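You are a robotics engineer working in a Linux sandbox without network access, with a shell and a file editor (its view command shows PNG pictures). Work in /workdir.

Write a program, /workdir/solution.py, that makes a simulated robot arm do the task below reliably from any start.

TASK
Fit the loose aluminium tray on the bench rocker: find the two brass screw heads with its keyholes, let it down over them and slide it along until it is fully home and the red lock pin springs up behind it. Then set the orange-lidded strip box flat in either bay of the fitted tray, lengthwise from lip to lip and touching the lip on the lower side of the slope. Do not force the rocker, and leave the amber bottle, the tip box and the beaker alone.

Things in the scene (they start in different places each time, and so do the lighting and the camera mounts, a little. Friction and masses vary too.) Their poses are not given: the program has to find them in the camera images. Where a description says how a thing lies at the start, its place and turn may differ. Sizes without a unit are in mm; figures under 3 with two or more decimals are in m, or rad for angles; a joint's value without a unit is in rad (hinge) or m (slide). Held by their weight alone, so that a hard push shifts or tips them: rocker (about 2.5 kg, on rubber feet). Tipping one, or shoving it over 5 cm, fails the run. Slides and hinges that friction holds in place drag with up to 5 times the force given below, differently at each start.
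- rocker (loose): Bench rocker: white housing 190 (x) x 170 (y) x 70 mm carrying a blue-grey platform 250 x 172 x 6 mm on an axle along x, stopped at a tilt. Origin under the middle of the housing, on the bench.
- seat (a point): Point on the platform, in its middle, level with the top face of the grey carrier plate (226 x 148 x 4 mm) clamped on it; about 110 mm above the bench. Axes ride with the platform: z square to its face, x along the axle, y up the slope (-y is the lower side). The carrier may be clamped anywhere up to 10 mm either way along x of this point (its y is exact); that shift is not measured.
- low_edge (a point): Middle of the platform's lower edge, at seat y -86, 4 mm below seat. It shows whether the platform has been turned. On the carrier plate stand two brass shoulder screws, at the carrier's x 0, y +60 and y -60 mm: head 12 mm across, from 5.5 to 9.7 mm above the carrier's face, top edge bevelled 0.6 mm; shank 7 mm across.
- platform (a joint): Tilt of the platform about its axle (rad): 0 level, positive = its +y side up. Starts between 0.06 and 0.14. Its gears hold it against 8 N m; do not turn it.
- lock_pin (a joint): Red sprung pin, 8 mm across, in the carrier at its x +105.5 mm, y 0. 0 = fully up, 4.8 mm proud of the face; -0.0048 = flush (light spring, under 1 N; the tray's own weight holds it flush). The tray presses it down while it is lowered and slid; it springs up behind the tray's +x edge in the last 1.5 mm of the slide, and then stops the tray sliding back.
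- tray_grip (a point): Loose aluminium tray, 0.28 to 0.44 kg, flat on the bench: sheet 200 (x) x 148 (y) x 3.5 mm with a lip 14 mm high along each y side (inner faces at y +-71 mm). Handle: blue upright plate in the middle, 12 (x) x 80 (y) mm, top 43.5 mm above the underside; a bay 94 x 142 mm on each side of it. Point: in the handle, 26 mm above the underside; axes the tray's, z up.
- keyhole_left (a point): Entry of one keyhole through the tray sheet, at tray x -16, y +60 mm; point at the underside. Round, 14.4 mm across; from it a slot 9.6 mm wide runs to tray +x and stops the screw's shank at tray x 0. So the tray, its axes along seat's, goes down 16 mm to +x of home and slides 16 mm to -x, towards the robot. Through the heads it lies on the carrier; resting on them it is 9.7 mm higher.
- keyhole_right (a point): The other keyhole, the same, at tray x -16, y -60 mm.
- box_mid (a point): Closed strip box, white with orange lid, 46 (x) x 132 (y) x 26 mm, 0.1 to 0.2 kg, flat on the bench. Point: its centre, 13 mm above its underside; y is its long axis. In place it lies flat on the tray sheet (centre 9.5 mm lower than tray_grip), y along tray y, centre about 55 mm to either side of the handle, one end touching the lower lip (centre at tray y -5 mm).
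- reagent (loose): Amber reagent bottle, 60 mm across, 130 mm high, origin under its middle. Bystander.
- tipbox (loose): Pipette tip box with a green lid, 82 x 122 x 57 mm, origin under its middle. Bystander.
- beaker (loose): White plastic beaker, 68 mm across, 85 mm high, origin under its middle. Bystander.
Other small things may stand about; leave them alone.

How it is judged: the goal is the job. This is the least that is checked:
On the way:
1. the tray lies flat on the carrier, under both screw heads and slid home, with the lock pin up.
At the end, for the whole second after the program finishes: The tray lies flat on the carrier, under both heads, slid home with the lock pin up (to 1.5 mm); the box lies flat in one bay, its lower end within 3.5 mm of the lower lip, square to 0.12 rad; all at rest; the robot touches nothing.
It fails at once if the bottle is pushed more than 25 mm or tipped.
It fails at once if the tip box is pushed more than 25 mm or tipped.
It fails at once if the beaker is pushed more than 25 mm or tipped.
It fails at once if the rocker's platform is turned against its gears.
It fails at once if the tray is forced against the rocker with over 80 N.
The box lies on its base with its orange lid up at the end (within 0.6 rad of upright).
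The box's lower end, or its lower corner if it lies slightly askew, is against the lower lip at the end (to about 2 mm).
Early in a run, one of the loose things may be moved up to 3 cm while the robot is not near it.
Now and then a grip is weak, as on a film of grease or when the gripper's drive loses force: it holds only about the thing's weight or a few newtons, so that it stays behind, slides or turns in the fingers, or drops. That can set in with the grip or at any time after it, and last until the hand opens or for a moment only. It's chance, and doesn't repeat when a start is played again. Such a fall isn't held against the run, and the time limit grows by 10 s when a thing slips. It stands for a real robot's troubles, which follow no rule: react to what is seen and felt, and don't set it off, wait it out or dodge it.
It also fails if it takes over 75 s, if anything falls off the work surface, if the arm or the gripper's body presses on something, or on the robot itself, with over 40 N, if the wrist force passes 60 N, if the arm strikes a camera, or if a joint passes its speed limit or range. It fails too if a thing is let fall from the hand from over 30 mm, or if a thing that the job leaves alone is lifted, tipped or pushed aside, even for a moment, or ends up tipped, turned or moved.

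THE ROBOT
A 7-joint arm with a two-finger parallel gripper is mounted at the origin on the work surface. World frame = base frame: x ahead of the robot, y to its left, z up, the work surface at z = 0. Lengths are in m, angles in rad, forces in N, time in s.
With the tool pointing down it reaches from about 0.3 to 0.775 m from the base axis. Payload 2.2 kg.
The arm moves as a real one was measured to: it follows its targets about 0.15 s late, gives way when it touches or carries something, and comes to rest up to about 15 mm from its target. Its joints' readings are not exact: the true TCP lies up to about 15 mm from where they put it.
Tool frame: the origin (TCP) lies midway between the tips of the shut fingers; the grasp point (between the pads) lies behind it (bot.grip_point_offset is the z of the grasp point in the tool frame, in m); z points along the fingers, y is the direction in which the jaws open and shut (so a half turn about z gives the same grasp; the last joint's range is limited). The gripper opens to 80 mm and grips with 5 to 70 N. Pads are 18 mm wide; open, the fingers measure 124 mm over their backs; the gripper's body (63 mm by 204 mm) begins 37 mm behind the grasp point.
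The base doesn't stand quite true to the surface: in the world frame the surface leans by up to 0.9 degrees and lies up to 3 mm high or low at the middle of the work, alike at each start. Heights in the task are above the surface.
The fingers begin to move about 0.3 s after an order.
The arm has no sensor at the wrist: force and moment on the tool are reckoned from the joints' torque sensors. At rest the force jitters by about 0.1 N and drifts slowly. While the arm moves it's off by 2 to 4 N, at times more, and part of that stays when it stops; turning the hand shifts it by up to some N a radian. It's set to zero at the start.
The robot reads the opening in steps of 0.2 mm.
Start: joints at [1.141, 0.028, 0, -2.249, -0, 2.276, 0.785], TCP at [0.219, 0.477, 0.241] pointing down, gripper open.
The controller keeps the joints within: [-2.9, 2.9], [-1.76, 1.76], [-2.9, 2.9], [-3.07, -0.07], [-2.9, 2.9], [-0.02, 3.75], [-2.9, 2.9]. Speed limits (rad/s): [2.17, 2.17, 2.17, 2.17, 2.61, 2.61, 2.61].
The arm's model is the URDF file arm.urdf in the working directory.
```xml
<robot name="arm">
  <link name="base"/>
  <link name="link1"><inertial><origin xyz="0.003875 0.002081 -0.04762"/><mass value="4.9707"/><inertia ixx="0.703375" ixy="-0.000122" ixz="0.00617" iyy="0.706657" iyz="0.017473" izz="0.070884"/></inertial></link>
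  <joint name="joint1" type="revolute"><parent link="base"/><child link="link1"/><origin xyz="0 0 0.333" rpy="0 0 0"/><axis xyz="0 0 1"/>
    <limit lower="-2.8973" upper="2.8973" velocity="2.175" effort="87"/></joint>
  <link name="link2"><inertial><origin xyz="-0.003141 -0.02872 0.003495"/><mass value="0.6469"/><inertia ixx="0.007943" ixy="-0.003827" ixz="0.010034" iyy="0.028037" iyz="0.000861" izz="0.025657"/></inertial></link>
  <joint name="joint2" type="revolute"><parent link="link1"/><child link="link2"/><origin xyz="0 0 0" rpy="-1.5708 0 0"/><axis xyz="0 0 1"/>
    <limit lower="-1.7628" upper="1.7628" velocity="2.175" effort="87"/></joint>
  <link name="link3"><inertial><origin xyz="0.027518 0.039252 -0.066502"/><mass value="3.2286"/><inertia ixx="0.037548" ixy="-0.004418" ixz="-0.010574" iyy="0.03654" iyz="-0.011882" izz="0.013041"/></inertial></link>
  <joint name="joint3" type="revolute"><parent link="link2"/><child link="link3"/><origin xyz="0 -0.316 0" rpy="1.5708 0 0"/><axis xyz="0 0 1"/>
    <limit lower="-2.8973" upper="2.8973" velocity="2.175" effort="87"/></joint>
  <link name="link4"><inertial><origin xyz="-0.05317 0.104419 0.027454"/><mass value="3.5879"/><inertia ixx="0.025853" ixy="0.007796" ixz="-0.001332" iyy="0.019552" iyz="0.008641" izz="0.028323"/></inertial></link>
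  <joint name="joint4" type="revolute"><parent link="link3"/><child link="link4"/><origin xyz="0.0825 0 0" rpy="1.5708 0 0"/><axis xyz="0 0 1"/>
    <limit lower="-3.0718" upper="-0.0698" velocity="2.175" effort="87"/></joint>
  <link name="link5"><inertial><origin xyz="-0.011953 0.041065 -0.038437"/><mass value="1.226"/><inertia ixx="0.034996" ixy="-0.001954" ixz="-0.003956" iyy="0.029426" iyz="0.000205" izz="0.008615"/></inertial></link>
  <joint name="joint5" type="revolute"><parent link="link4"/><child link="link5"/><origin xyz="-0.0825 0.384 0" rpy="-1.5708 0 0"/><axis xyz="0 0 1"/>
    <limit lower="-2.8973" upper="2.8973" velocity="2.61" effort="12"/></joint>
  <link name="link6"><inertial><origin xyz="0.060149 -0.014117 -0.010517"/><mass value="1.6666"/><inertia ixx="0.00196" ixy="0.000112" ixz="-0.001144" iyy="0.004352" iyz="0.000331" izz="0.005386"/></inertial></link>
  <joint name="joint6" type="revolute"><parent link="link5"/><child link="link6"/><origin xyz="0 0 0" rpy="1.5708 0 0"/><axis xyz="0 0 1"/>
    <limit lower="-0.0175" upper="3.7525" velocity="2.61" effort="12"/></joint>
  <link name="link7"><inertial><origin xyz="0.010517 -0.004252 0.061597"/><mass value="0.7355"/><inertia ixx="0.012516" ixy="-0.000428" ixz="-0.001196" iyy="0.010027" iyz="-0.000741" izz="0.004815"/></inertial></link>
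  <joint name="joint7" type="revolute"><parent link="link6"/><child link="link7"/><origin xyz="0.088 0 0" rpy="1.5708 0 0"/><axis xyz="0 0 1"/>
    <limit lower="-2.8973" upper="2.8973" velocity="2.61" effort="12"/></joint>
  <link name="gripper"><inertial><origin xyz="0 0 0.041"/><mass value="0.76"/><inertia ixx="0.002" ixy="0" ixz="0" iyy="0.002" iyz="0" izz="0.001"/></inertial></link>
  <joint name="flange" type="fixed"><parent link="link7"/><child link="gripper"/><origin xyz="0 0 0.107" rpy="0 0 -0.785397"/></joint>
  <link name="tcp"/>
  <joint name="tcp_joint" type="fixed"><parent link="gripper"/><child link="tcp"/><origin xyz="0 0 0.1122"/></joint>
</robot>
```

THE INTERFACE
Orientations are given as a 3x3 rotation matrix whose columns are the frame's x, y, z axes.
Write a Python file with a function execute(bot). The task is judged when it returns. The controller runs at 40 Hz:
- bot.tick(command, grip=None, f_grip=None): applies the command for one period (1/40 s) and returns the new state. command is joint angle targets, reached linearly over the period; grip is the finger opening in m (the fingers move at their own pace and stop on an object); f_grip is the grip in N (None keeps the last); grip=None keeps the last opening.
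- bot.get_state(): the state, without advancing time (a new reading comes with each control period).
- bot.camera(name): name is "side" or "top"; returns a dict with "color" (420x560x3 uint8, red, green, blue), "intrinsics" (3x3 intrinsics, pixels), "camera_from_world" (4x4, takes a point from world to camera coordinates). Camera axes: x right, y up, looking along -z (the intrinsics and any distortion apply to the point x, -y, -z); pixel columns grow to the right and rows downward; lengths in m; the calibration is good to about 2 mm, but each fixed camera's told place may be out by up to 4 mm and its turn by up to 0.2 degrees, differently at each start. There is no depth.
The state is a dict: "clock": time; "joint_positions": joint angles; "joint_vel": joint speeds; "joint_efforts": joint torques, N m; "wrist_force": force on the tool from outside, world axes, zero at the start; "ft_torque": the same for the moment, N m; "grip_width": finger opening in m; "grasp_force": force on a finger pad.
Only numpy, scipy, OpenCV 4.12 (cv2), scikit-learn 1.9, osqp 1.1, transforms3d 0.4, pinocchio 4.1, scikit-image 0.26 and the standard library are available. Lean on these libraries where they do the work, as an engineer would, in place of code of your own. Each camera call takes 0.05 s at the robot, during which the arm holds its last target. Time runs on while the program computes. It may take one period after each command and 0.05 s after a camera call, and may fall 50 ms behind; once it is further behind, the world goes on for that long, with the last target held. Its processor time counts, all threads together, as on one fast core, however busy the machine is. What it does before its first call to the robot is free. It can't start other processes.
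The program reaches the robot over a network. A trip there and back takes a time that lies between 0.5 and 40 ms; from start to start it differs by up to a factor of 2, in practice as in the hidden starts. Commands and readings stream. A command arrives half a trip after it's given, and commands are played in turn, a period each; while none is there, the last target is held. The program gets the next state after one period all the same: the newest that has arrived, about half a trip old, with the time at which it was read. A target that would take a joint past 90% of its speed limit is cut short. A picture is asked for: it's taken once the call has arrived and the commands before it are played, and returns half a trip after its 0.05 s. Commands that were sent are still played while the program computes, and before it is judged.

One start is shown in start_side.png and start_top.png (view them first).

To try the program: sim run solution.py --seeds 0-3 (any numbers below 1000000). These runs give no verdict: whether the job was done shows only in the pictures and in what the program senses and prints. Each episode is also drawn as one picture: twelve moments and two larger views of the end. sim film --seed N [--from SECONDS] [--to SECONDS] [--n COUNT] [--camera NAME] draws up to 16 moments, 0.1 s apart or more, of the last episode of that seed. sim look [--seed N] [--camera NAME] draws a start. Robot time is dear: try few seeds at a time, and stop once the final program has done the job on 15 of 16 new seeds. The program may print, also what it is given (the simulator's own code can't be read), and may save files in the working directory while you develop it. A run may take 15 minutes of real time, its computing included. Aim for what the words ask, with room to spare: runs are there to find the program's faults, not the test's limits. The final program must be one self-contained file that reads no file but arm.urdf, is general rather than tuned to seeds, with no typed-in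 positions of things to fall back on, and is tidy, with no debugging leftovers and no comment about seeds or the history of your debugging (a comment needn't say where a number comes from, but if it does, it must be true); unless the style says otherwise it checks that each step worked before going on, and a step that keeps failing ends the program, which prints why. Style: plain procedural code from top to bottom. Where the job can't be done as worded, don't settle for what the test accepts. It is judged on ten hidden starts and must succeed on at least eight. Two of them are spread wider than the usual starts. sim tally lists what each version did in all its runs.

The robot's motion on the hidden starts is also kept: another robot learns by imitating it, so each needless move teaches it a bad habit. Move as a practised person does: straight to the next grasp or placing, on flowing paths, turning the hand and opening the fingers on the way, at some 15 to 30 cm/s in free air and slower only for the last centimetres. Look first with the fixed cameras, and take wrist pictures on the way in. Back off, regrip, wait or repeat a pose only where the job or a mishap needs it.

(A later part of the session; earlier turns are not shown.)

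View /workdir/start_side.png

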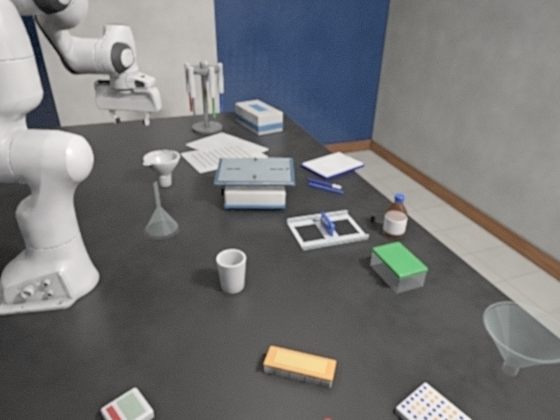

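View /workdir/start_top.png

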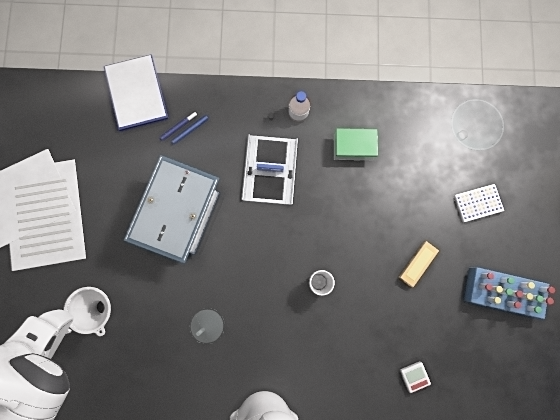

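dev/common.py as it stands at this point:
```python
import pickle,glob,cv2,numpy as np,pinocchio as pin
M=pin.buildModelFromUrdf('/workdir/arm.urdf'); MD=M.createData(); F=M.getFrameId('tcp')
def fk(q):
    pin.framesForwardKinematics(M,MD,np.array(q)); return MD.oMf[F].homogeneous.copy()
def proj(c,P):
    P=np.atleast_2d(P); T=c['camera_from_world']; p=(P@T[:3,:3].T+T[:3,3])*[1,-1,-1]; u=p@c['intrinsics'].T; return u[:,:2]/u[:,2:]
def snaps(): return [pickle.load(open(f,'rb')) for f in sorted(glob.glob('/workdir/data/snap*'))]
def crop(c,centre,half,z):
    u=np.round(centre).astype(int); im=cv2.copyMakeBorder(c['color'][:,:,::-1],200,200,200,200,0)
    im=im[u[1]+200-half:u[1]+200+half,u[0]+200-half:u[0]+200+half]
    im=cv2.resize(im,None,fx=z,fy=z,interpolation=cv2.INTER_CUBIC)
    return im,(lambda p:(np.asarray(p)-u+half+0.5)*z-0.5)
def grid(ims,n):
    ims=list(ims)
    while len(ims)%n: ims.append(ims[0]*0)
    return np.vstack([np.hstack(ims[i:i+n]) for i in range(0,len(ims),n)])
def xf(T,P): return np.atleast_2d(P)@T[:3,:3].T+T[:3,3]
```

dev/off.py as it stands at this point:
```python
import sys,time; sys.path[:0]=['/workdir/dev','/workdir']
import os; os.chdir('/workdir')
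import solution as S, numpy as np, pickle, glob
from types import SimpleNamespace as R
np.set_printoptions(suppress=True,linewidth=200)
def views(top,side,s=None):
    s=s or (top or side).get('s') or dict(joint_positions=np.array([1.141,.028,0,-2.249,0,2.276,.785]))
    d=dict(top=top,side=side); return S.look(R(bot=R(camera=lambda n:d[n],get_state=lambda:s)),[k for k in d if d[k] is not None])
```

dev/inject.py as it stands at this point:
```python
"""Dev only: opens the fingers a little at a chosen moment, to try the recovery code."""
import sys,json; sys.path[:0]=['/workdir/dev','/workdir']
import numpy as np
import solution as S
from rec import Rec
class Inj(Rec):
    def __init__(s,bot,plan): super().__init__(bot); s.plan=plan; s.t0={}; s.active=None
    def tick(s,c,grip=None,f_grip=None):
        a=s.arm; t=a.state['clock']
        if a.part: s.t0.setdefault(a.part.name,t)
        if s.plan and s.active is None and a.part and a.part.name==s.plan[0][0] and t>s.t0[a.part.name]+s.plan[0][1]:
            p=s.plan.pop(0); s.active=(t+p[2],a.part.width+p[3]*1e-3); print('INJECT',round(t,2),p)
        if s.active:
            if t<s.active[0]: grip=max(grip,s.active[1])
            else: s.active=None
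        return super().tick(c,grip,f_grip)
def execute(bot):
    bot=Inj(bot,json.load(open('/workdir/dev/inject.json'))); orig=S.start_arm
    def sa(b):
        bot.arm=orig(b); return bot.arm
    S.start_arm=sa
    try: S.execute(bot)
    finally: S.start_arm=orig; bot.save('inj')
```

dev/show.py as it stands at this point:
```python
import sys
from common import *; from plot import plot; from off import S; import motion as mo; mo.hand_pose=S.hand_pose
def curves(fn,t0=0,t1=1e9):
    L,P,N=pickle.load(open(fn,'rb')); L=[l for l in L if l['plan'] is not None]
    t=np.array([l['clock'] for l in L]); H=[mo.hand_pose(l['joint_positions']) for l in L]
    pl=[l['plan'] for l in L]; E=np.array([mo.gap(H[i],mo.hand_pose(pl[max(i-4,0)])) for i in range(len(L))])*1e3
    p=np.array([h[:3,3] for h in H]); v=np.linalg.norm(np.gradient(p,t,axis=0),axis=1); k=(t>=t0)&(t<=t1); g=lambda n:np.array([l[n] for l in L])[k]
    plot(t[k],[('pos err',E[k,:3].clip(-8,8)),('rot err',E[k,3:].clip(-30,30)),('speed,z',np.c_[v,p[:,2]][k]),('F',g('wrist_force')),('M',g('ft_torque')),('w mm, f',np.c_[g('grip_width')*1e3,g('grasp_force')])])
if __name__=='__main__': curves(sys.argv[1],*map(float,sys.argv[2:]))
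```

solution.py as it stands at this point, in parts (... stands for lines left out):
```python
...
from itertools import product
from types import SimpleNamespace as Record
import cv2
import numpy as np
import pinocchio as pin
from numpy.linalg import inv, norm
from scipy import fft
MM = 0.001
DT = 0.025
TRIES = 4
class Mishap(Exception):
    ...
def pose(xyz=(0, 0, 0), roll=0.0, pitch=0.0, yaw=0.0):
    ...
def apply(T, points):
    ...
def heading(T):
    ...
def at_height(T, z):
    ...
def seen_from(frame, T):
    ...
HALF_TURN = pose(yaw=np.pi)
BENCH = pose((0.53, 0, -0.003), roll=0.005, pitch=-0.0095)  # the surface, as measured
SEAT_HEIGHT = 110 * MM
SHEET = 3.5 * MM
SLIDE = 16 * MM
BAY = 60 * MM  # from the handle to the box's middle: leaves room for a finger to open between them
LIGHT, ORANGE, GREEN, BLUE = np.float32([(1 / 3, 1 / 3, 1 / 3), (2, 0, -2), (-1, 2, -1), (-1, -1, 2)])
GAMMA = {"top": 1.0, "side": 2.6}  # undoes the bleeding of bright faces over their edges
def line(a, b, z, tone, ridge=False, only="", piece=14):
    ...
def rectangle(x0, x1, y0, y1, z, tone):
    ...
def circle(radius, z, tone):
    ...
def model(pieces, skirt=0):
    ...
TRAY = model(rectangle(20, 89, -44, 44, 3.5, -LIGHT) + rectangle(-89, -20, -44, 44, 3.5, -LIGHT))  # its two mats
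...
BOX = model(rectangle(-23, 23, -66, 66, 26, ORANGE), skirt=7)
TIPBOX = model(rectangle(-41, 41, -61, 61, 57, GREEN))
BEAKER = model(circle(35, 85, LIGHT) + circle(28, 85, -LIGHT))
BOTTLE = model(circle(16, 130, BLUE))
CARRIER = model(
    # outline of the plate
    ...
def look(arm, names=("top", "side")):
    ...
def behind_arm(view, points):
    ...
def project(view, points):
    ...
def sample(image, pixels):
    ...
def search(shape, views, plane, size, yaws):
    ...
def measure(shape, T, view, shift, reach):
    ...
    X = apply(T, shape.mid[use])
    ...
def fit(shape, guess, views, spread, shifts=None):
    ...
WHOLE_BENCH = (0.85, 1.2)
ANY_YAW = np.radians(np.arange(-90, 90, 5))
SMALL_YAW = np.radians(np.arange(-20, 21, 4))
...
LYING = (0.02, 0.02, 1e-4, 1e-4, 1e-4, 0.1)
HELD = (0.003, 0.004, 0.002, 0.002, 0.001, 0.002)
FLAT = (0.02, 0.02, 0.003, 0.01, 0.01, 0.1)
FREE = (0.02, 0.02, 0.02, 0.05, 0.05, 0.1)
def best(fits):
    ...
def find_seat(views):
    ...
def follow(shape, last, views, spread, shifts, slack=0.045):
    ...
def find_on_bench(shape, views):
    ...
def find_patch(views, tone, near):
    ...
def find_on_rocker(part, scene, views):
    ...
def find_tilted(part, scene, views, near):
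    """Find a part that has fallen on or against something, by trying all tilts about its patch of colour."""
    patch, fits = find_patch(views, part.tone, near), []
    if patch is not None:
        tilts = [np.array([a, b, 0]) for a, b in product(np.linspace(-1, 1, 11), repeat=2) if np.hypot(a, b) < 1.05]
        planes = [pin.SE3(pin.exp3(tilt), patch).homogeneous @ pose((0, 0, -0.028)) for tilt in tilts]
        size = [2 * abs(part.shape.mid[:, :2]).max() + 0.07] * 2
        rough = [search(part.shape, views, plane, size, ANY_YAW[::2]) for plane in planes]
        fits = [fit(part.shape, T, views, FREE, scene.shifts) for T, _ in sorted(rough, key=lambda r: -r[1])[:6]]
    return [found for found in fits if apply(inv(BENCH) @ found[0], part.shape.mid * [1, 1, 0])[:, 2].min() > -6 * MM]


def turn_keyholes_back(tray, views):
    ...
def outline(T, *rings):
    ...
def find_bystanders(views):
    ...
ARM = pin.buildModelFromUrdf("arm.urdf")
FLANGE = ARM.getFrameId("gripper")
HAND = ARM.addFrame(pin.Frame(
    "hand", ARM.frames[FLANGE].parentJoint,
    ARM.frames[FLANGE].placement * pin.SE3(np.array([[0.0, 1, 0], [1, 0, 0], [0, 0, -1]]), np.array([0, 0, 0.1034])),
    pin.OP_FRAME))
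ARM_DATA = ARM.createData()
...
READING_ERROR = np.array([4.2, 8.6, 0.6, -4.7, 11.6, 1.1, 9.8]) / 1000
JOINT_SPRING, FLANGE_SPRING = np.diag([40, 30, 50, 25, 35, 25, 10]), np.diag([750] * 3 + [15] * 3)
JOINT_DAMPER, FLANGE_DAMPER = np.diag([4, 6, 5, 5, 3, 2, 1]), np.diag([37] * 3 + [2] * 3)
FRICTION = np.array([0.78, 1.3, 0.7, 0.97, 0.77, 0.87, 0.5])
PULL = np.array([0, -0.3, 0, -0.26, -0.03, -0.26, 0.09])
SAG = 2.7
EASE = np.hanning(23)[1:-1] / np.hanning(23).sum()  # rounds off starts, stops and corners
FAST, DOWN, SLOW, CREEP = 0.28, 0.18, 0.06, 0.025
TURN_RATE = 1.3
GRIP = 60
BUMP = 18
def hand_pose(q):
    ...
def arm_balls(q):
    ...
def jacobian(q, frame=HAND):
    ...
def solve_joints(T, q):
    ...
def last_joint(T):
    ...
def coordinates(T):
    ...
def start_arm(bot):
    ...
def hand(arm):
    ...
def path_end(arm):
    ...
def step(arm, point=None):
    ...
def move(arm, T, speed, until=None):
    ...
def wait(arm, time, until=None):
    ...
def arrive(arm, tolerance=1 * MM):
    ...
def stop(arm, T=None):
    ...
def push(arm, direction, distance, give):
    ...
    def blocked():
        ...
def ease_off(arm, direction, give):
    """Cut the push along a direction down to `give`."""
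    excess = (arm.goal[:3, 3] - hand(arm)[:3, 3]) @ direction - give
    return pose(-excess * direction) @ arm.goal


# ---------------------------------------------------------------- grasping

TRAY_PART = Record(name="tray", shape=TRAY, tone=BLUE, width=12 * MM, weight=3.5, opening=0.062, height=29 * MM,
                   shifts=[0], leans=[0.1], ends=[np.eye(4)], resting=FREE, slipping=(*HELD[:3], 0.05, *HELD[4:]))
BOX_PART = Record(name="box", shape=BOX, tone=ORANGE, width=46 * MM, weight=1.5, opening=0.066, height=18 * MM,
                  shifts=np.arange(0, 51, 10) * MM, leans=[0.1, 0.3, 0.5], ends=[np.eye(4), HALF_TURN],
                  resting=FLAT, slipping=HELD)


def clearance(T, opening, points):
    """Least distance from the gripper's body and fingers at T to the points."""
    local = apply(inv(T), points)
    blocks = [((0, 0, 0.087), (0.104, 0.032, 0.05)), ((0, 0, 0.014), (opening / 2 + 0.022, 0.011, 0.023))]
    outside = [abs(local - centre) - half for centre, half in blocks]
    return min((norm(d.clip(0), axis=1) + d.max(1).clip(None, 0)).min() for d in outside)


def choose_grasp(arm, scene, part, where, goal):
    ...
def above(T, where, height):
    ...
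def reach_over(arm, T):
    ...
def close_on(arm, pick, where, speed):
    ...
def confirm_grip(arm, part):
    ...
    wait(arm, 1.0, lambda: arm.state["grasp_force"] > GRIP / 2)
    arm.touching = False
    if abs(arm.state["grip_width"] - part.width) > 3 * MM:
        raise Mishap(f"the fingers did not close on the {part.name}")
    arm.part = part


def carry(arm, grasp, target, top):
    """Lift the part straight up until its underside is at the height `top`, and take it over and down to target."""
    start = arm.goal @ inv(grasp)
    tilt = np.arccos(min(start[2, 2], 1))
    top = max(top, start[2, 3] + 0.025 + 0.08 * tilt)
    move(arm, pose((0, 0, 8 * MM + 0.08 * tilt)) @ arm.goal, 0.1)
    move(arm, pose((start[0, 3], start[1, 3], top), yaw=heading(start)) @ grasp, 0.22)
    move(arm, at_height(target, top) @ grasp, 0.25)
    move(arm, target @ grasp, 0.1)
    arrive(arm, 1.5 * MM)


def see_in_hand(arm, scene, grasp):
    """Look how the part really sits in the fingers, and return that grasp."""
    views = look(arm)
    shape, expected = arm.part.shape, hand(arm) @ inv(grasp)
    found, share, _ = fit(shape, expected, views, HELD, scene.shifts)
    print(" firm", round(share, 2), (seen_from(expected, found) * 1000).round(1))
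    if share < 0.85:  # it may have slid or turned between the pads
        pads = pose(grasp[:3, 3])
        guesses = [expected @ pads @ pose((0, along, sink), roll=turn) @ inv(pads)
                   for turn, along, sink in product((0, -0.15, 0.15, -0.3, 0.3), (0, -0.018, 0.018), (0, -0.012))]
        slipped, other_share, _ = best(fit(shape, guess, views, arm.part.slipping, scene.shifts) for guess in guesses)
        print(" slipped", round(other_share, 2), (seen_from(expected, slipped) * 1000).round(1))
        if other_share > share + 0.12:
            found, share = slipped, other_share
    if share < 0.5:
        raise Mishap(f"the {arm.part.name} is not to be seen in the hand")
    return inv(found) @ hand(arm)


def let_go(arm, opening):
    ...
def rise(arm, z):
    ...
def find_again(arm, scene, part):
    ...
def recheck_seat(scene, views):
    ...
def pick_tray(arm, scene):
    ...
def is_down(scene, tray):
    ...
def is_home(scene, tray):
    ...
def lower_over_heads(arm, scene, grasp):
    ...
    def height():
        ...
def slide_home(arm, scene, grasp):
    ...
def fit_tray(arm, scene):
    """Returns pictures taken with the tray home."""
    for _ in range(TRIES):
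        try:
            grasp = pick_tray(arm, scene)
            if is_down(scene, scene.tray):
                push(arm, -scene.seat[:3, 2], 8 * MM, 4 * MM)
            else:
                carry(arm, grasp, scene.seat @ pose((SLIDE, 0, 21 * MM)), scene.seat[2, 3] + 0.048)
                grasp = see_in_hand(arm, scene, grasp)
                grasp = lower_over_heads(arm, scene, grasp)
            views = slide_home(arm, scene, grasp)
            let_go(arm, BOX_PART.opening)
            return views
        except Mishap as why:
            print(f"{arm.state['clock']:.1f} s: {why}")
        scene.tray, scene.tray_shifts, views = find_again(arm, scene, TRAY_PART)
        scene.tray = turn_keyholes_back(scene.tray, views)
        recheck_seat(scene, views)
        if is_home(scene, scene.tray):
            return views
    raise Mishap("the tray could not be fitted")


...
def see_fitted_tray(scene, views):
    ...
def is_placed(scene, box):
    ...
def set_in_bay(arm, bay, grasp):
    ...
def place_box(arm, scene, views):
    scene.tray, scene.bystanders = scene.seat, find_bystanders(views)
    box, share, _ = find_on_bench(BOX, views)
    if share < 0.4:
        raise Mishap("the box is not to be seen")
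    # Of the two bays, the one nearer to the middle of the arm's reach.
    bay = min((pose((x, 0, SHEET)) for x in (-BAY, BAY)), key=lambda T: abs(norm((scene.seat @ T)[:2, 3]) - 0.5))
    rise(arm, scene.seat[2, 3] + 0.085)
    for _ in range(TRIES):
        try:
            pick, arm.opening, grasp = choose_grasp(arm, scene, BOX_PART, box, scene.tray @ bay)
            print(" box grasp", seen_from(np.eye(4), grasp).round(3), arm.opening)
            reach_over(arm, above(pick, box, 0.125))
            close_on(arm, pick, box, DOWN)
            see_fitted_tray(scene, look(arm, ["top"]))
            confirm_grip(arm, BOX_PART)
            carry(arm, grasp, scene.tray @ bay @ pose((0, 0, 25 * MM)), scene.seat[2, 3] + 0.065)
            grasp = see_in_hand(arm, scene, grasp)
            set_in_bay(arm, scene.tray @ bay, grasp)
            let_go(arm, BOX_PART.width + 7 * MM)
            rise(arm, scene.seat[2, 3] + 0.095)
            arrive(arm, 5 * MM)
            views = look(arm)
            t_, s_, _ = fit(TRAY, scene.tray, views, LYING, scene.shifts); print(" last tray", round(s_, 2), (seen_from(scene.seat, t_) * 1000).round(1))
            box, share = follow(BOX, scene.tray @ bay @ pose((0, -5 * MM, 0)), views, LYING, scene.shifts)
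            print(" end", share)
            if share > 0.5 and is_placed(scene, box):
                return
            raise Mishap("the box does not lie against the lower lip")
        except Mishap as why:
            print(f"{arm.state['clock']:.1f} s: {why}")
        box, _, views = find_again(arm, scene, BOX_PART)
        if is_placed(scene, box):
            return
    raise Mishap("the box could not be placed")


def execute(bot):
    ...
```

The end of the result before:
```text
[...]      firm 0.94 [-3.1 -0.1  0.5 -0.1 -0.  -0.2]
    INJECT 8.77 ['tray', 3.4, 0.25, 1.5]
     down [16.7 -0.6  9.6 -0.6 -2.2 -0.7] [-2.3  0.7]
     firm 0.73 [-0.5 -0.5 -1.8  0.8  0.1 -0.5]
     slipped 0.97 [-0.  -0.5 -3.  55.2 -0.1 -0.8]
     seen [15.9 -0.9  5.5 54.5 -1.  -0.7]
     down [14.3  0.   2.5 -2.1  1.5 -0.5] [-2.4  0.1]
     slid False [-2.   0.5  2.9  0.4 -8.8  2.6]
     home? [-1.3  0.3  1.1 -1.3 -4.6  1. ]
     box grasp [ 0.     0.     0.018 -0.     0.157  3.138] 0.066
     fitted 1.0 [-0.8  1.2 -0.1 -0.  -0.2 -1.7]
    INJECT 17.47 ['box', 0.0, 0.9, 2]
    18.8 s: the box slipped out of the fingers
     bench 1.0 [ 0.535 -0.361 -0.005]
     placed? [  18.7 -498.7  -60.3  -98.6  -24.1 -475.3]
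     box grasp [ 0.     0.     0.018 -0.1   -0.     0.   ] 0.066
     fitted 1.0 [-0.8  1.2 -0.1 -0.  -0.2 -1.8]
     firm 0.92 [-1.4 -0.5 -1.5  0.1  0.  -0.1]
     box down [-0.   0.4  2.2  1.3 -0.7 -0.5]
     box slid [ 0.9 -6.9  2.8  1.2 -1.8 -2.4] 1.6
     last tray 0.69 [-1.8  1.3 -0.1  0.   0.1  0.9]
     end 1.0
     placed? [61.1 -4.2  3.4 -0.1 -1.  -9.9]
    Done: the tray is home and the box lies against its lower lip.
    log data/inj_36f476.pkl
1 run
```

```bash
cd /workdir/dev; cat plot.py; cat > t18.py <<'E'
import sys
from common import *; from plot import plot; from off import S
rows=[]
for fn in sys.argv[1:]:
    L,P,N=pickle.load(open('/workdir/data/'+fn+'.pkl','rb'))
    i=max(k for k in range(1,len(L)) if L[k]['grip']>0.04 and L[k-1]['grip']==0)
    L=L[i-50:i+25]; H=[S.hand_pose(l['joint_positions']).copy() for l in L]; G=[S.hand_pose(l['plan']).copy() for l in L]
    d=G[48][:3,3]-G[18][:3,3]; d[2]=0; d/=np.linalg.norm(d)
    h=np.array([(x[:3,3]-H[10][:3,3])@d for x in H])*1e3; g=np.array([(x[:3,3]-H[10][:3,3])@d for x in G])*1e3
    F=np.array([l['wrist_force'] for l in L]); rows.append((fn,np.c_[h,g,-F@d,F[:,2]]))
plot(np.arange(75)*.025,rows)
E
python t18.py run_f23387 run_c83421 run_068575 run_4a81f4 run_36f476 inj_36f476
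```

View /tmp/p.png

```text
import cv2,numpy as np
COL=[(0,0,220),(0,160,0),(220,0,0),(0,160,200),(200,0,200),(160,160,0),(0,0,0)]
def plot(t,panels,fn='/tmp/p.png',W=1500,H=220,marks=()):
    out=[]
    for name,Y in panels:
        Y=np.asarray(Y,float).reshape(len(t),-1); im=np.full((H,W,3),255,np.uint8); lo,hi=np.nanmin(Y),np.nanmax(Y); hi+=1e-9
        fx=lambda x:60+(x-t[0])/(t[-1]-t[0])*(W-70); fy=lambda y:H-15-(y-lo)/(hi-lo)*(H-30)
        st=10**np.floor(np.log10((hi-lo)/2)); st*= 2 if (hi-lo)/st>10 else 1
        for y in np.arange(np.ceil(lo/st)*st,hi,st):
            cv2.line(im,(60,int(fy(y))),(W,int(fy(y))),(225,)*3); cv2.putText(im,'%.3g'%round(y,6),(2,int(fy(y))+4),0,.4,(0,0,0))
        for x in np.arange(np.ceil(t[0]),t[-1],1):
            cv2.line(im,(int(fx(x)),0),(int(fx(x)),H),(225,)*3); cv2.putText(im,'%g'%x,(int(fx(x)),H-2),0,.4,(0,0,0))
        for k in range(Y.shape[1]): cv2.polylines(im,[np.c_[fx(t),fy(Y[:,k])].astype(np.int32)],False,COL[k%7],1,cv2.LINE_AA)
        cv2.putText(im,name,(70,14),0,.5,(0,0,0)); out.append(im)
    cv2.imwrite(fn,np.vstack(out))
```

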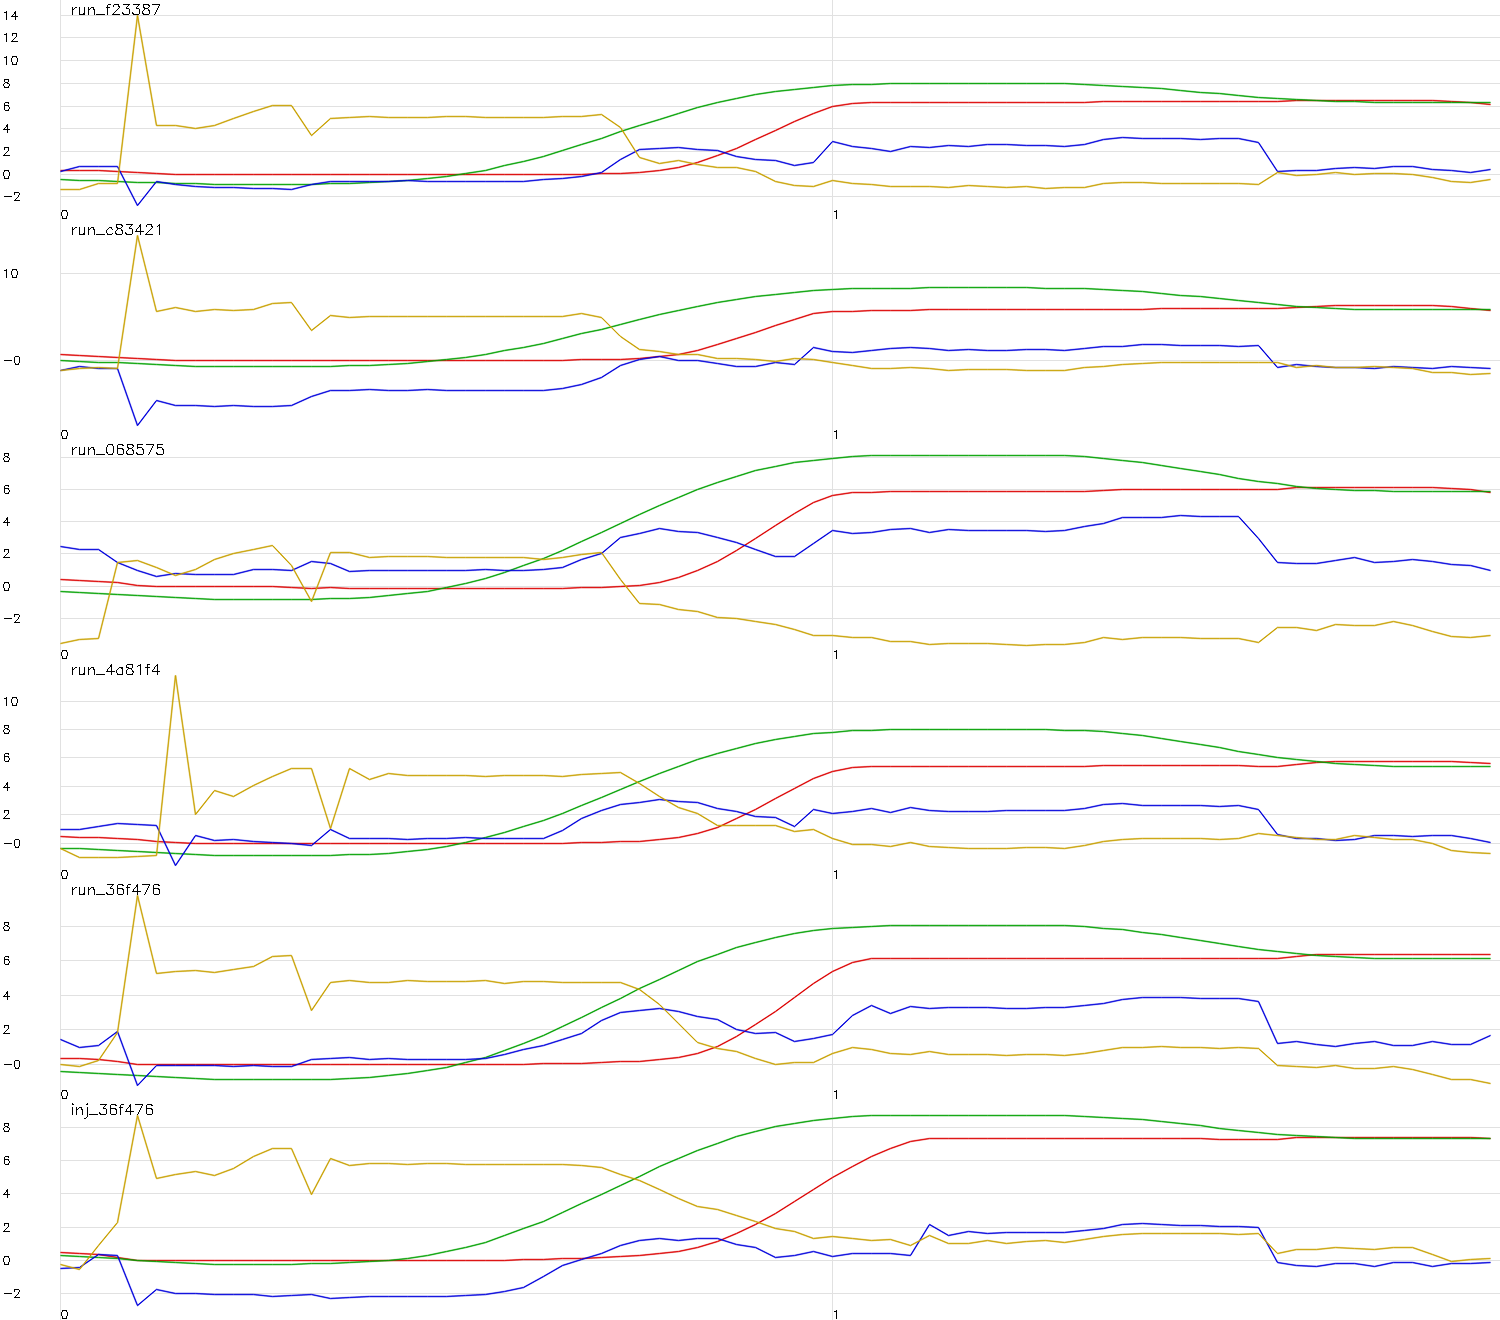

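```bash
cd /workdir; echo '[["tray",1.0,0.6,3],["box",1.2,0.6,3]]' > dev/inject.json
sim run dev/inject.py --seeds 23 | grep -v drawn
echo '[["tray",1.7,0.6,3],["box",2.3,0.6,3]]' > dev/inject.json
sim run dev/inject.py --seeds 24 | grep -v drawn
```

```text
seed 23: ran (29.48 s, 0.55 s of it while the program computed)
  peaks (forces smoothed over 0.04 s; joint_speed as a share of its limit): {'wrist_N': 6.04, 'joint_speed': 0.33}
  printed:
     tray 1.0 [-0.1  0.2 -0.  -0.   0.   0.1]
     seat 0.9 [-0.1  0.  -0.  -0.  -0.  -0.1]
    INJECT 6.56 ['tray', 1.0, 0.6, 3]
    7.6 s: the tray slipped out of the fingers
     bench 1.0 [ 0.625 -0.054 -0.002]
     seat 0.81 [-0.1  0.1 -0.   0.   0.1  1.1]
     home? [ 166.1 -267.4  -78.8 -118.8   12.5  209.8]
     tray 1.0 [ 0.   0.3 -0.  -0.  -0.  -0.3]
     seat 0.94 [-0.1  0.  -0.  -0.  -0.  -0. ]
     firm 0.97 [-1.  -6.1  2.2 -0.8  0.1 -0.4]
     down [16.  -0.4  1.3 -0.3 -0.5  1.8] [-0.2 -2.3]
     slid False [-1.6  0.2  1.4  4.2 -5.7  6.6]
     home? [ -1.5   0.    1.6 -11.5   4.7   9. ]
     box grasp [ 0.     0.     0.018 -0.1   -0.     0.   ] 0.08
     fitted 1.0 [-0.7  1.5 -0.2 -0.  -0.2 -1.3]
    INJECT 24.19 ['box', 1.2, 0.6, 3]
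    25.3 s: the box slipped out of the fingers
     bench 0.5 [0.857 0.389 0.002]
     flat 0.5 [0.327 0.388 0.    0.    0.    0.288]
     any 0.6 [0.327 0.388 0.    0.    0.    0.288]
    Stopped: the box is not to be seen lying the right way up.
    log data/inj_663f27.pkl
1 run
seed 24: ran (39.83 s, 0.5 s of it while the program computed)
  peaks (forces smoothed over 0.04 s; joint_speed as a share of its limit): {'wrist_N': 11.21, 'joint_speed': 0.32}
  printed:
     tray 0.96 [21.8 -8.9 -0.   0.   0.   2.2]
     seat 0.9 [-0.  -0.  -0.   0.   0.   0.1]
    INJECT 7.33 ['tray', 1.7, 0.6, 3]
    8.3 s: the tray slipped out of the fingers
     bench 0.97 [ 0.56   0.107 -0.002]
     seat 0.83 [-0.   0.2 -0.   0.   0.1  0.7]
     home? [  54.9 -175.   -92.4 -103.     5.6  105.9]
     tray 0.93 [ 0.4  0.4 -0.   0.   0.   1.3]
     seat 0.92 [-0.1 -0.1 -0.   0.   0.   0.2]
     firm 0.76 [-2.2 -1.  -1.6 -0.5  0.1  0.2]
     slipped 1.0 [ -3.   -1.5   0.1 -57.6   0.4  -0. ]
     down [15.9 -0.9  8.3  0.4  0.6  0.1] [-1.8 -1.1]
     firm 0.94 [ 0.1 -0.   0.1  0.3  0.3 -0.4]
     seen [15.9 -1.   7.8  0.6  1.  -0.3]
     down [14.1 -1.4  1.  -0.2  0.2  0.7] [-2.2  1.1]
     slid False [-3.  -1.2  0.9  2.2 -8.9  4.3]
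     home? [-2.9 -1.4  0.9  3.8  0.3  3.8]
     box grasp [ 0.     0.     0.018 -0.1   -0.     0.   ] 0.066
     fitted 1.0 [-1.8 -0.6  0.1 -0.  -0.1 -1.3]
    INJECT 27.31 ['box', 2.3, 0.6, 3]
    28.3 s: the box slipped out of the fingers
     bench 1.0 [ 0.46  -0.009 -0.004]
     placed? [ -43.9 -289.9  -80.6  -95.   -51.2 -986.4]
     box grasp [ 0.     0.     0.018 -0.1   -0.     0.   ] 0.066
     fitted 1.0 [-1.8 -0.6  0.1 -0.  -0.2 -1.4]
     firm 1.0 [-2.4  2.3 -0.1 -0.1  0.   0. ]
     box down [ 0.3 -0.8  2.1 -0.4 -0.9 -0.4]
     box slid [ 0.6 -6.9  2.4  2.2 -2.9  0.6] 1.6
     last tray 0.85 [-2.  -1.9  0.2  0.1  0.8  6.9]
     end 1.0
     placed? [-59.   -5.4   3.5  -0.   -0.5  -4.2]
    Done: the tray is home and the box lies against its lower lip.
    log data/inj_74dea0.pkl
1 run
```

```bash
cd /workdir/dev; python - <<'E'
from common import *
L,P,N=pickle.load(open('/workdir/data/inj_663f27.pkl','rb'))
ims=[P[i]['color'] for i in (0,1,-4,-3,-2,-1)]
im=np.vstack([np.hstack(ims[i:i+2]) for i in (0,2,4)])
cv2.imwrite('/tmp/a.png',cv2.resize(im[...,::-1],None,fx=1.3,fy=1.3))
E
python show.py /workdir/data/inj_74dea0.pkl 9 22
```

View /tmp/a.png

View /tmp/p.png

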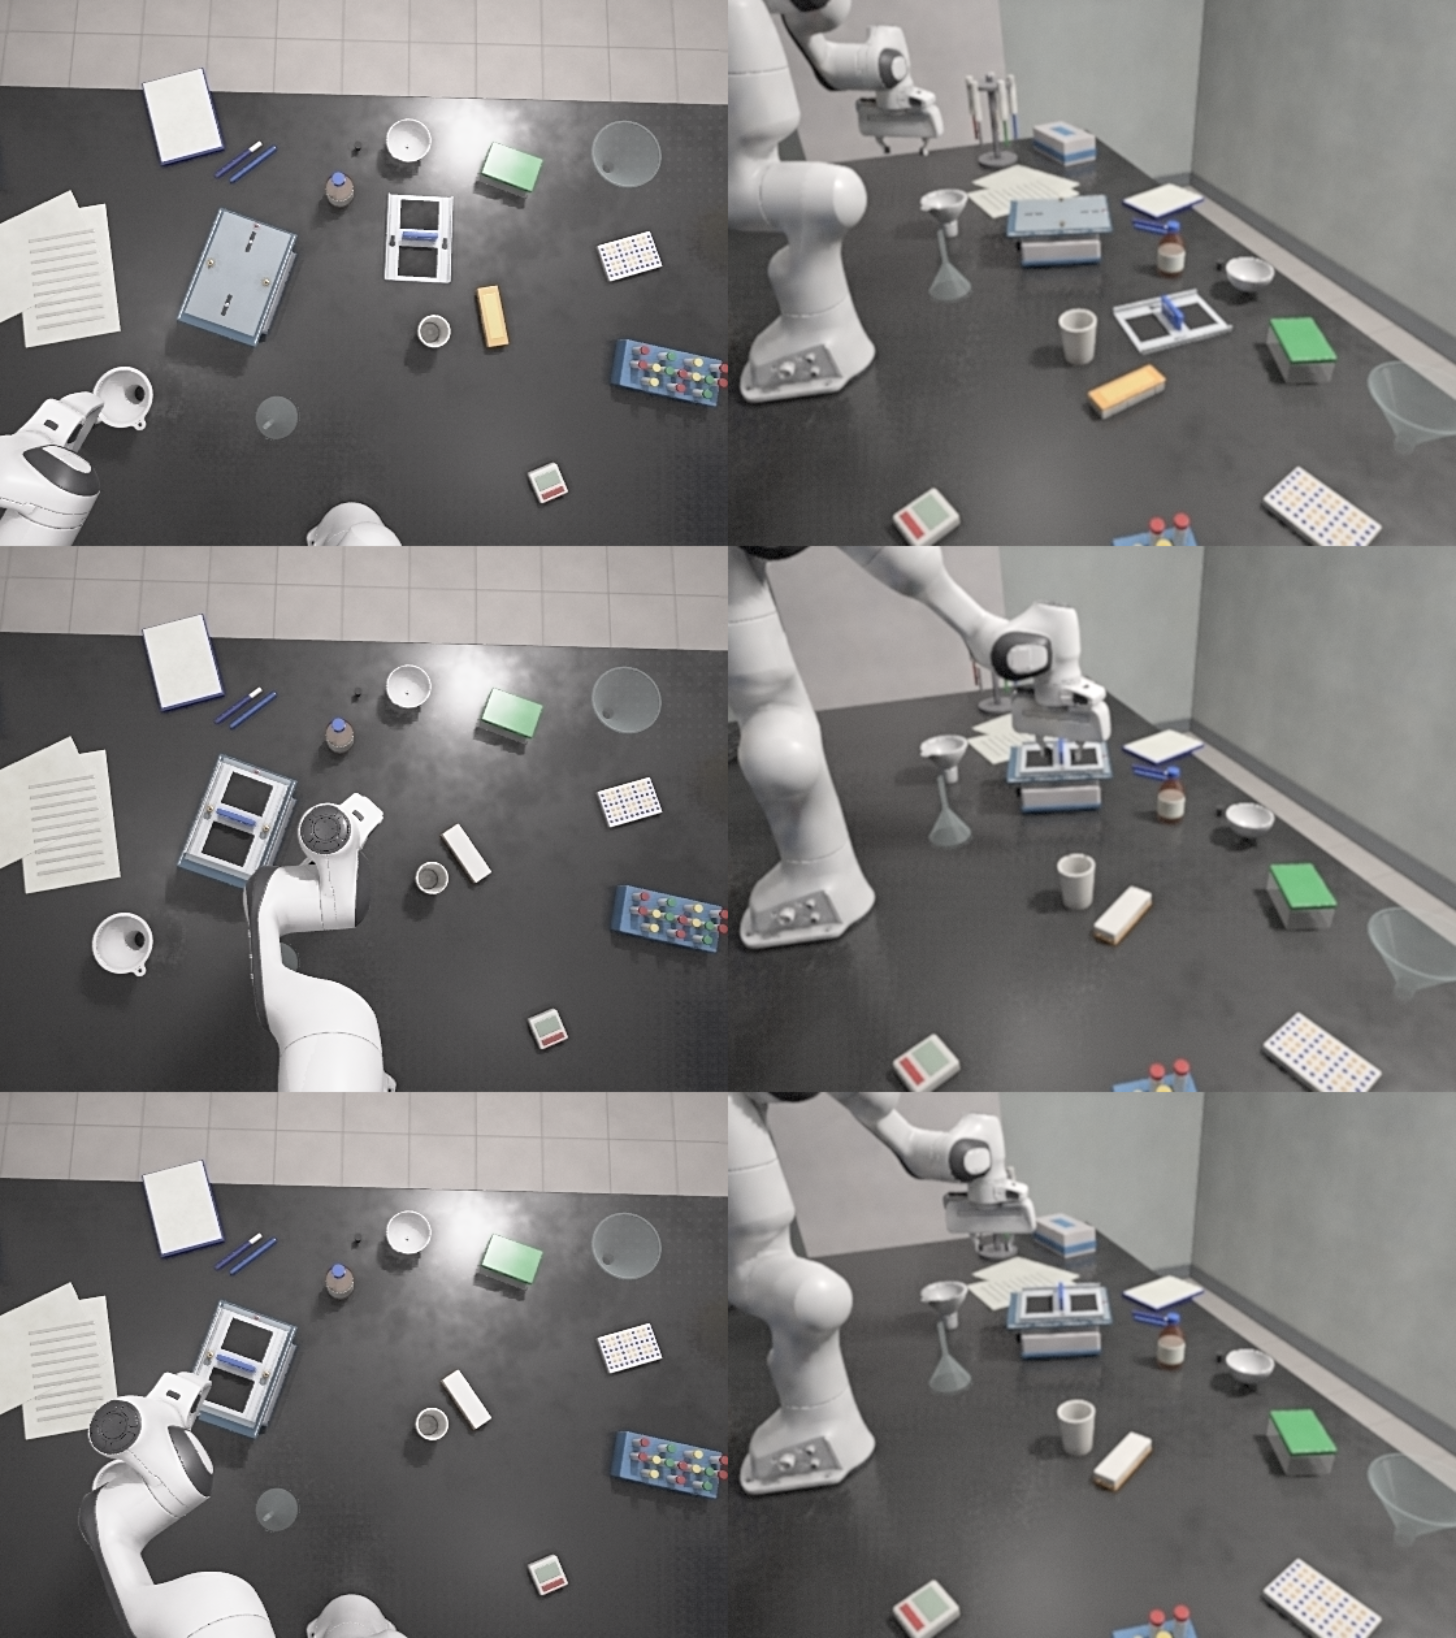

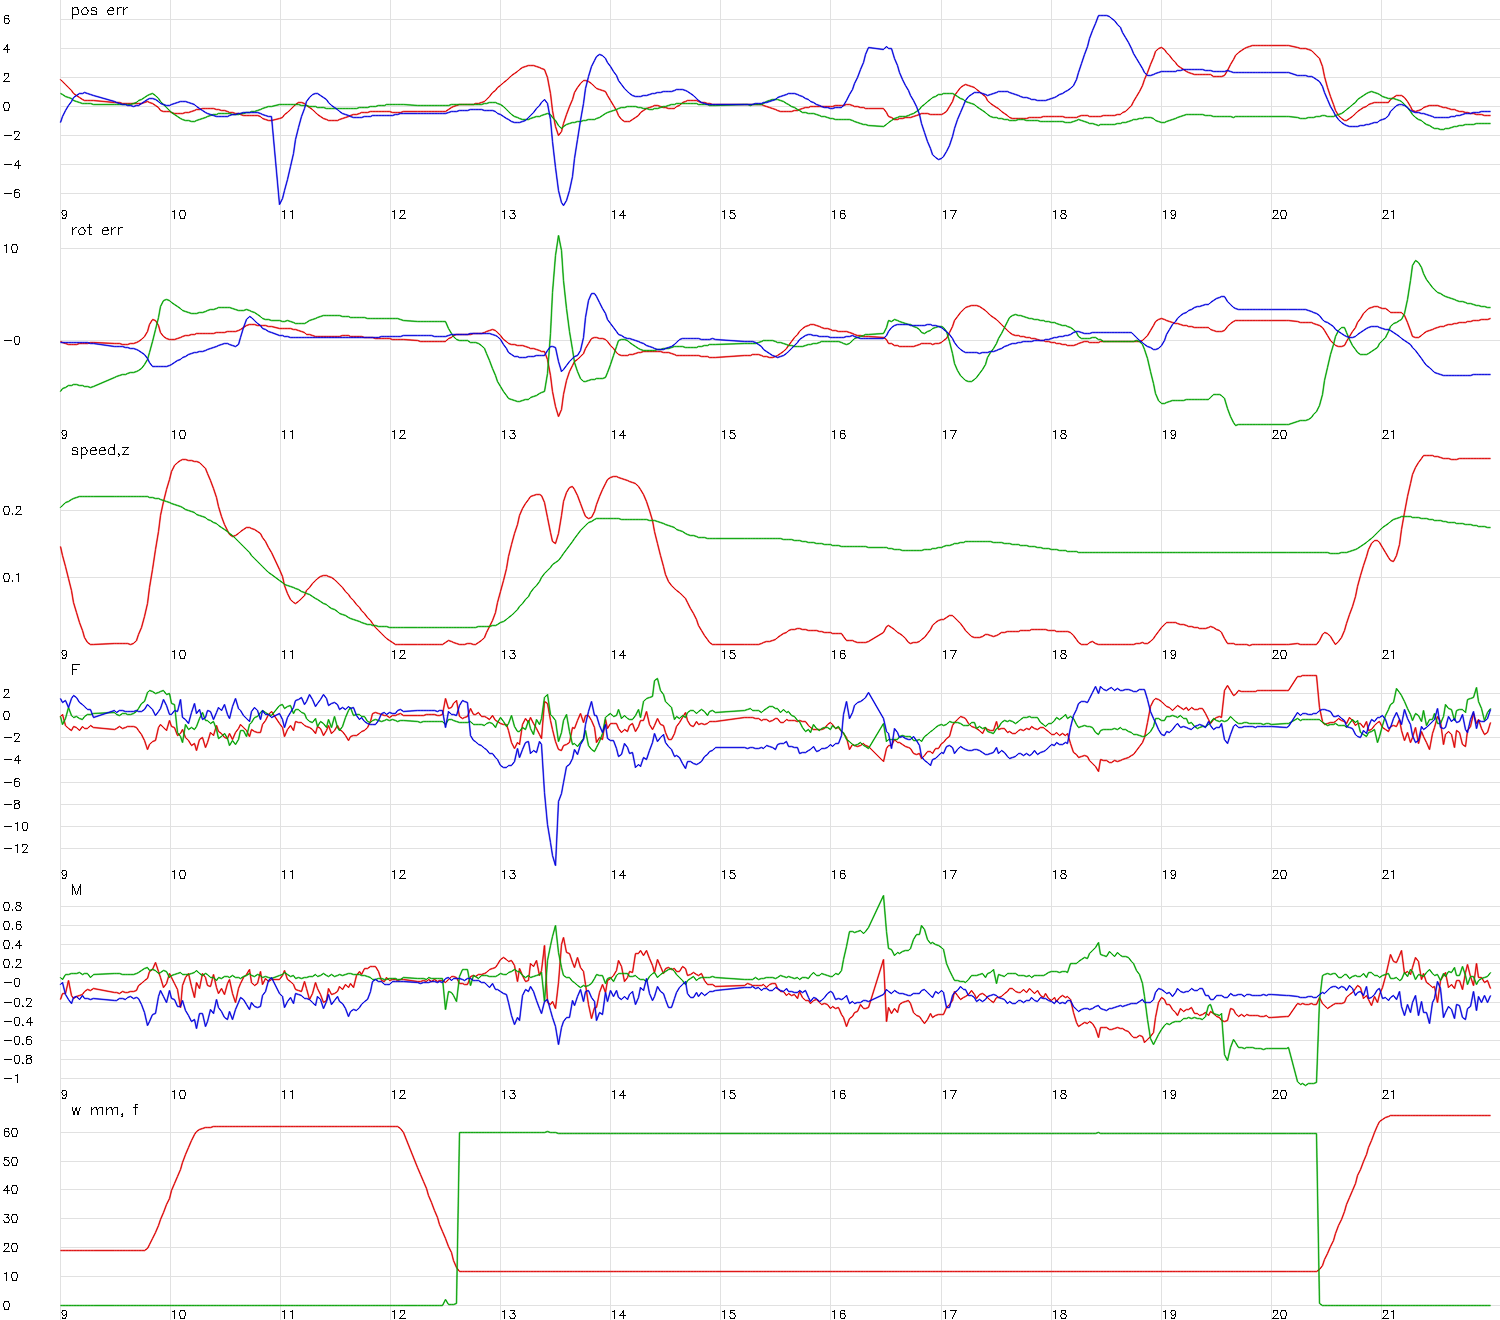

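```bash
cd /workdir; python - <<'E'
s=open('solution.py').read()
a=s.index("def carry("); b=s.index("def see_in_hand")
s=s[:a]+'''def way_out(scene, part, where):
    """The level shift that takes a part on the bench well out from under the platform's edges."""
    level = pose(scene.seat[:3, 3], yaw=heading(scene.seat))
    points = apply(inv(level) @ where, part.footprint)
    depths = np.array([140, 105] * 2) * MM - np.c_[points[:, :2], -points[:, :2]]
    under = depths[(depths > 0).all(1) & (points[:, 2] < -0.05)].max(0, initial=0)
    return np.vstack([level[:3, :2].T, -level[:3, :2].T])[under.argmin()] * under.min()


def carry(arm, scene, grasp, target, top):
    """Lift the part until its underside is at the height `top`, and take it over and down to target."""
    start = arm.goal @ inv(grasp)
    tilt = np.arccos(min(start[2, 2], 1))
    top = max(top, start[2, 3] + 0.025 + 0.08 * tilt)
    free = pose(way_out(scene, arm.part, start) + (0, 0, 8 * MM + 0.08 * tilt)) @ start
    move(arm, free @ grasp, 0.1)
    move(arm, pose((free[0, 3], free[1, 3], top), yaw=heading(free)) @ grasp, 0.22)
    move(arm, at_height(target, top) @ grasp, 0.25)
    move(arm, target @ grasp, 0.1)
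    arrive(arm, 1.5 * MM)


'''+s[b:]
a=s.index("TRAY_PART = "); b=s.index("def clearance")
s=s[:a]+'''# A grasp lies at `height`, one of `shifts` along the part and one of `leans` off upright; `ends` are the
# turns that leave the part alike. `resting` and `slipping` are its spreads on the rocker and in a weak grip.
TRAY_PART = Record(name="tray", shape=TRAY, tone=BLUE, footprint=model(rectangle(-100, 100, -74, 74, 0, LIGHT)).mid,
                   width=12 * MM, weight=3.5, opening=0.062, height=29 * MM, shifts=[0], leans=[0.1],
                   ends=[np.eye(4)], resting=FREE, slipping=(*HELD[:3], 0.05, *HELD[4:]))
BOX_PART = Record(name="box", shape=BOX, tone=ORANGE, footprint=BOX.mid * [1, 1, 0],
                  width=46 * MM, weight=1.5, opening=0.066, height=18 * MM, shifts=np.arange(0, 51, 10) * MM,
                  leans=[0.1, 0.3, 0.5], ends=[np.eye(4), HALF_TURN], resting=FLAT, slipping=HELD)


'''+s[b:]
s=s.replace("carry(arm, grasp, scene","carry(arm, scene, grasp, scene")
s=s.replace("apply(inv(BENCH) @ found[0], part.shape.mid * [1, 1, 0])[:, 2].min() > -6 * MM","apply(inv(BENCH) @ found[0], part.footprint)[:, 2].min() > -6 * MM")
open('solution.py','w').write(s)
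E
cd dev; cat off.py common.py | head -60; cat > t19.py <<'E'
from common import *; from off import *
import numpy as np
for k,sn in enumerate(snaps()):
    v=views(*sn[:2]) if isinstance(sn,(list,tuple)) else views(sn['top'],sn['side'])
    sc=S.Record(); sc.seat,sc.shifts=S.find_seat(v)
    t=S.find_on_bench(S.TRAY,v)[0]; b=S.find_on_bench(S.BOX,v)[0]
    by=S.find_bystanders(v)
    def d(part,T):
        p=S.apply(T,part.footprint); return round(1e3*np.linalg.norm(p[:,None,:2]-by[None,:,:2],axis=2).min())
    print(k,(S.way_out(sc,S.TRAY_PART,t)*1e3).round(),(S.way_out(sc,S.BOX_PART,b)*1e3).round(),d(S.TRAY_PART,t),d(S.BOX_PART,b))
E
python t19.py
```

```text
import sys,time; sys.path[:0]=['/workdir/dev','/workdir']
import os; os.chdir('/workdir')
import solution as S, numpy as np, pickle, glob
from types import SimpleNamespace as R
np.set_printoptions(suppress=True,linewidth=200)
def views(top,side,s=None):
    s=s or (top or side).get('s') or dict(joint_positions=np.array([1.141,.028,0,-2.249,0,2.276,.785]))
    d=dict(top=top,side=side); return S.look(R(bot=R(camera=lambda n:d[n],get_state=lambda:s)),[k for k in d if d[k] is not None])
import pickle,glob,cv2,numpy as np,pinocchio as pin
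M=pin.buildModelFromUrdf('/workdir/arm.urdf'); MD=M.createData(); F=M.getFrameId('tcp')
def fk(q):
    pin.framesForwardKinematics(M,MD,np.array(q)); return MD.oMf[F].homogeneous.copy()
def proj(c,P):
    P=np.atleast_2d(P); T=c['camera_from_world']; p=(P@T[:3,:3].T+T[:3,3])*[1,-1,-1]; u=p@c['intrinsics'].T; return u[:,:2]/u[:,2:]
def snaps(): return [pickle.load(open(f,'rb')) for f in sorted(glob.glob('/workdir/data/snap*'))]
def crop(c,centre,half,z):
    u=np.round(centre).astype(int); im=cv2.copyMakeBorder(c['color'][:,:,::-1],200,200,200,200,0)
    im=im[u[1]+200-half:u[1]+200+half,u[0]+200-half:u[0]+200+half]
    im=cv2.resize(im,None,fx=z,fy=z,interpolation=cv2.INTER_CUBIC)
    return im,(lambda p:(np.asarray(p)-u+half+0.5)*z-0.5)
def grid(ims,n):
    ims=list(ims)
    while len(ims)%n: ims.append(ims[0]*0)
    return np.vstack([np.hstack(ims[i:i+n]) for i in range(0,len(ims),n)])
def xf(T,P): return np.atleast_2d(P)@T[:3,:3].T+T[:3,3]
0 [0. 0. 0.] [0. 0. 0.] 62 82
1 [ 0. -0. -0.] [ 0. -0. -0.] 18 43
2 [0. 0. 0.] [0. 0. 0.] 27 213
3 [ 0. -0. -0.] [ 0. -0. -0.] 72 54
4 [ 0. -0. -0.] [ 0. -0. -0.] 55 60
5 [ 0. -0. -0.] [ 0. -0. -0.] 44 170
6 [0. 0. 0.] [0. 0. 0.] 19 86
7 [ 0. -0. -0.] [ 0. -0. -0.] 32 54
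8 [0. 0. 0.] [0. 0. 0.] 73 155
9 [ 0. -0. -0.] [ 0. -0. -0.] 37 74
10 [ 0. -0. -0.] [ 0. -0. -0.] 34 67
11 [ 0. -0. -0.] [ 0. -0. -0.] 75 35
12 [ 0. -0. -0.] [ 0. -0. -0.] 26 55
13 [ 0. -0. -0.] [ 0. -0. -0.] 102 134
14 [0. 0. 0.] [0. 0. 0.] 33 202
15 [ 0. -0. -0.] [ 0. -0. -0.] 71 178
16 [ 0. -0. -0.] [ 0. -0. -0.] 149 31
17 [ 0. -0. -0.] [ 0. -0. -0.] 71 147
18 [ 0. -0. -0.] [ 0. -0. -0.] 174 89
19 [ 0. -0. -0.] [ 0. -0. -0.] 42 114
20 [ 0. -0. -0.] [ 0. -0. -0.] 19 144
21 [0. 0. 0.] [0. 0. 0.] 36 37
22 [0. 0. 0.] [0. 0. 0.] 28 64
23 [ 0. -0. -0.] [ 0. -0. -0.] 77 84
24 [0. 0. 0.] [0. 0. 0.] 22 163
25 [ 0. -0. -0.] [ 0. -0. -0.] 25 81
26 [ 0. -0. -0.] [ 0. -0. -0.] 66 131
27 [0. 0. 0.] [0. 0. 0.] 30 138
28 [ 0. -0. -0.] [ 0. -0. -0.] 59 147
29 [ 0. -0. -0.] [ 0. -0. -0.] 36 32
30 [0. 0. 0.] [0. 0. 0.] 41 148
31 [ 0. -0. -0.] [ 0. -0. -0.] 38 106
32 [ 0. -0. -0.] [ 0. -0. -0.] 64 76
33 [ 0. -0. -0.] [ 0. -0. -0.] 29 132
34 [0. 0. 0.] [0. 0. 0.] 48 87
35 [0. 0. 0.] [0. 0. 0.] 93 64
36 [ 0. -0. -0.] [ 0. -0. -0.] 120 164
37 [0. 0. 0.] [0. 0. 0.] 94 30
38 [0. 0. 0.] [0. 0. 0.] 67 40
39 [ 0. -0. -0.] [ 0. -0. -0.] 38 189
```

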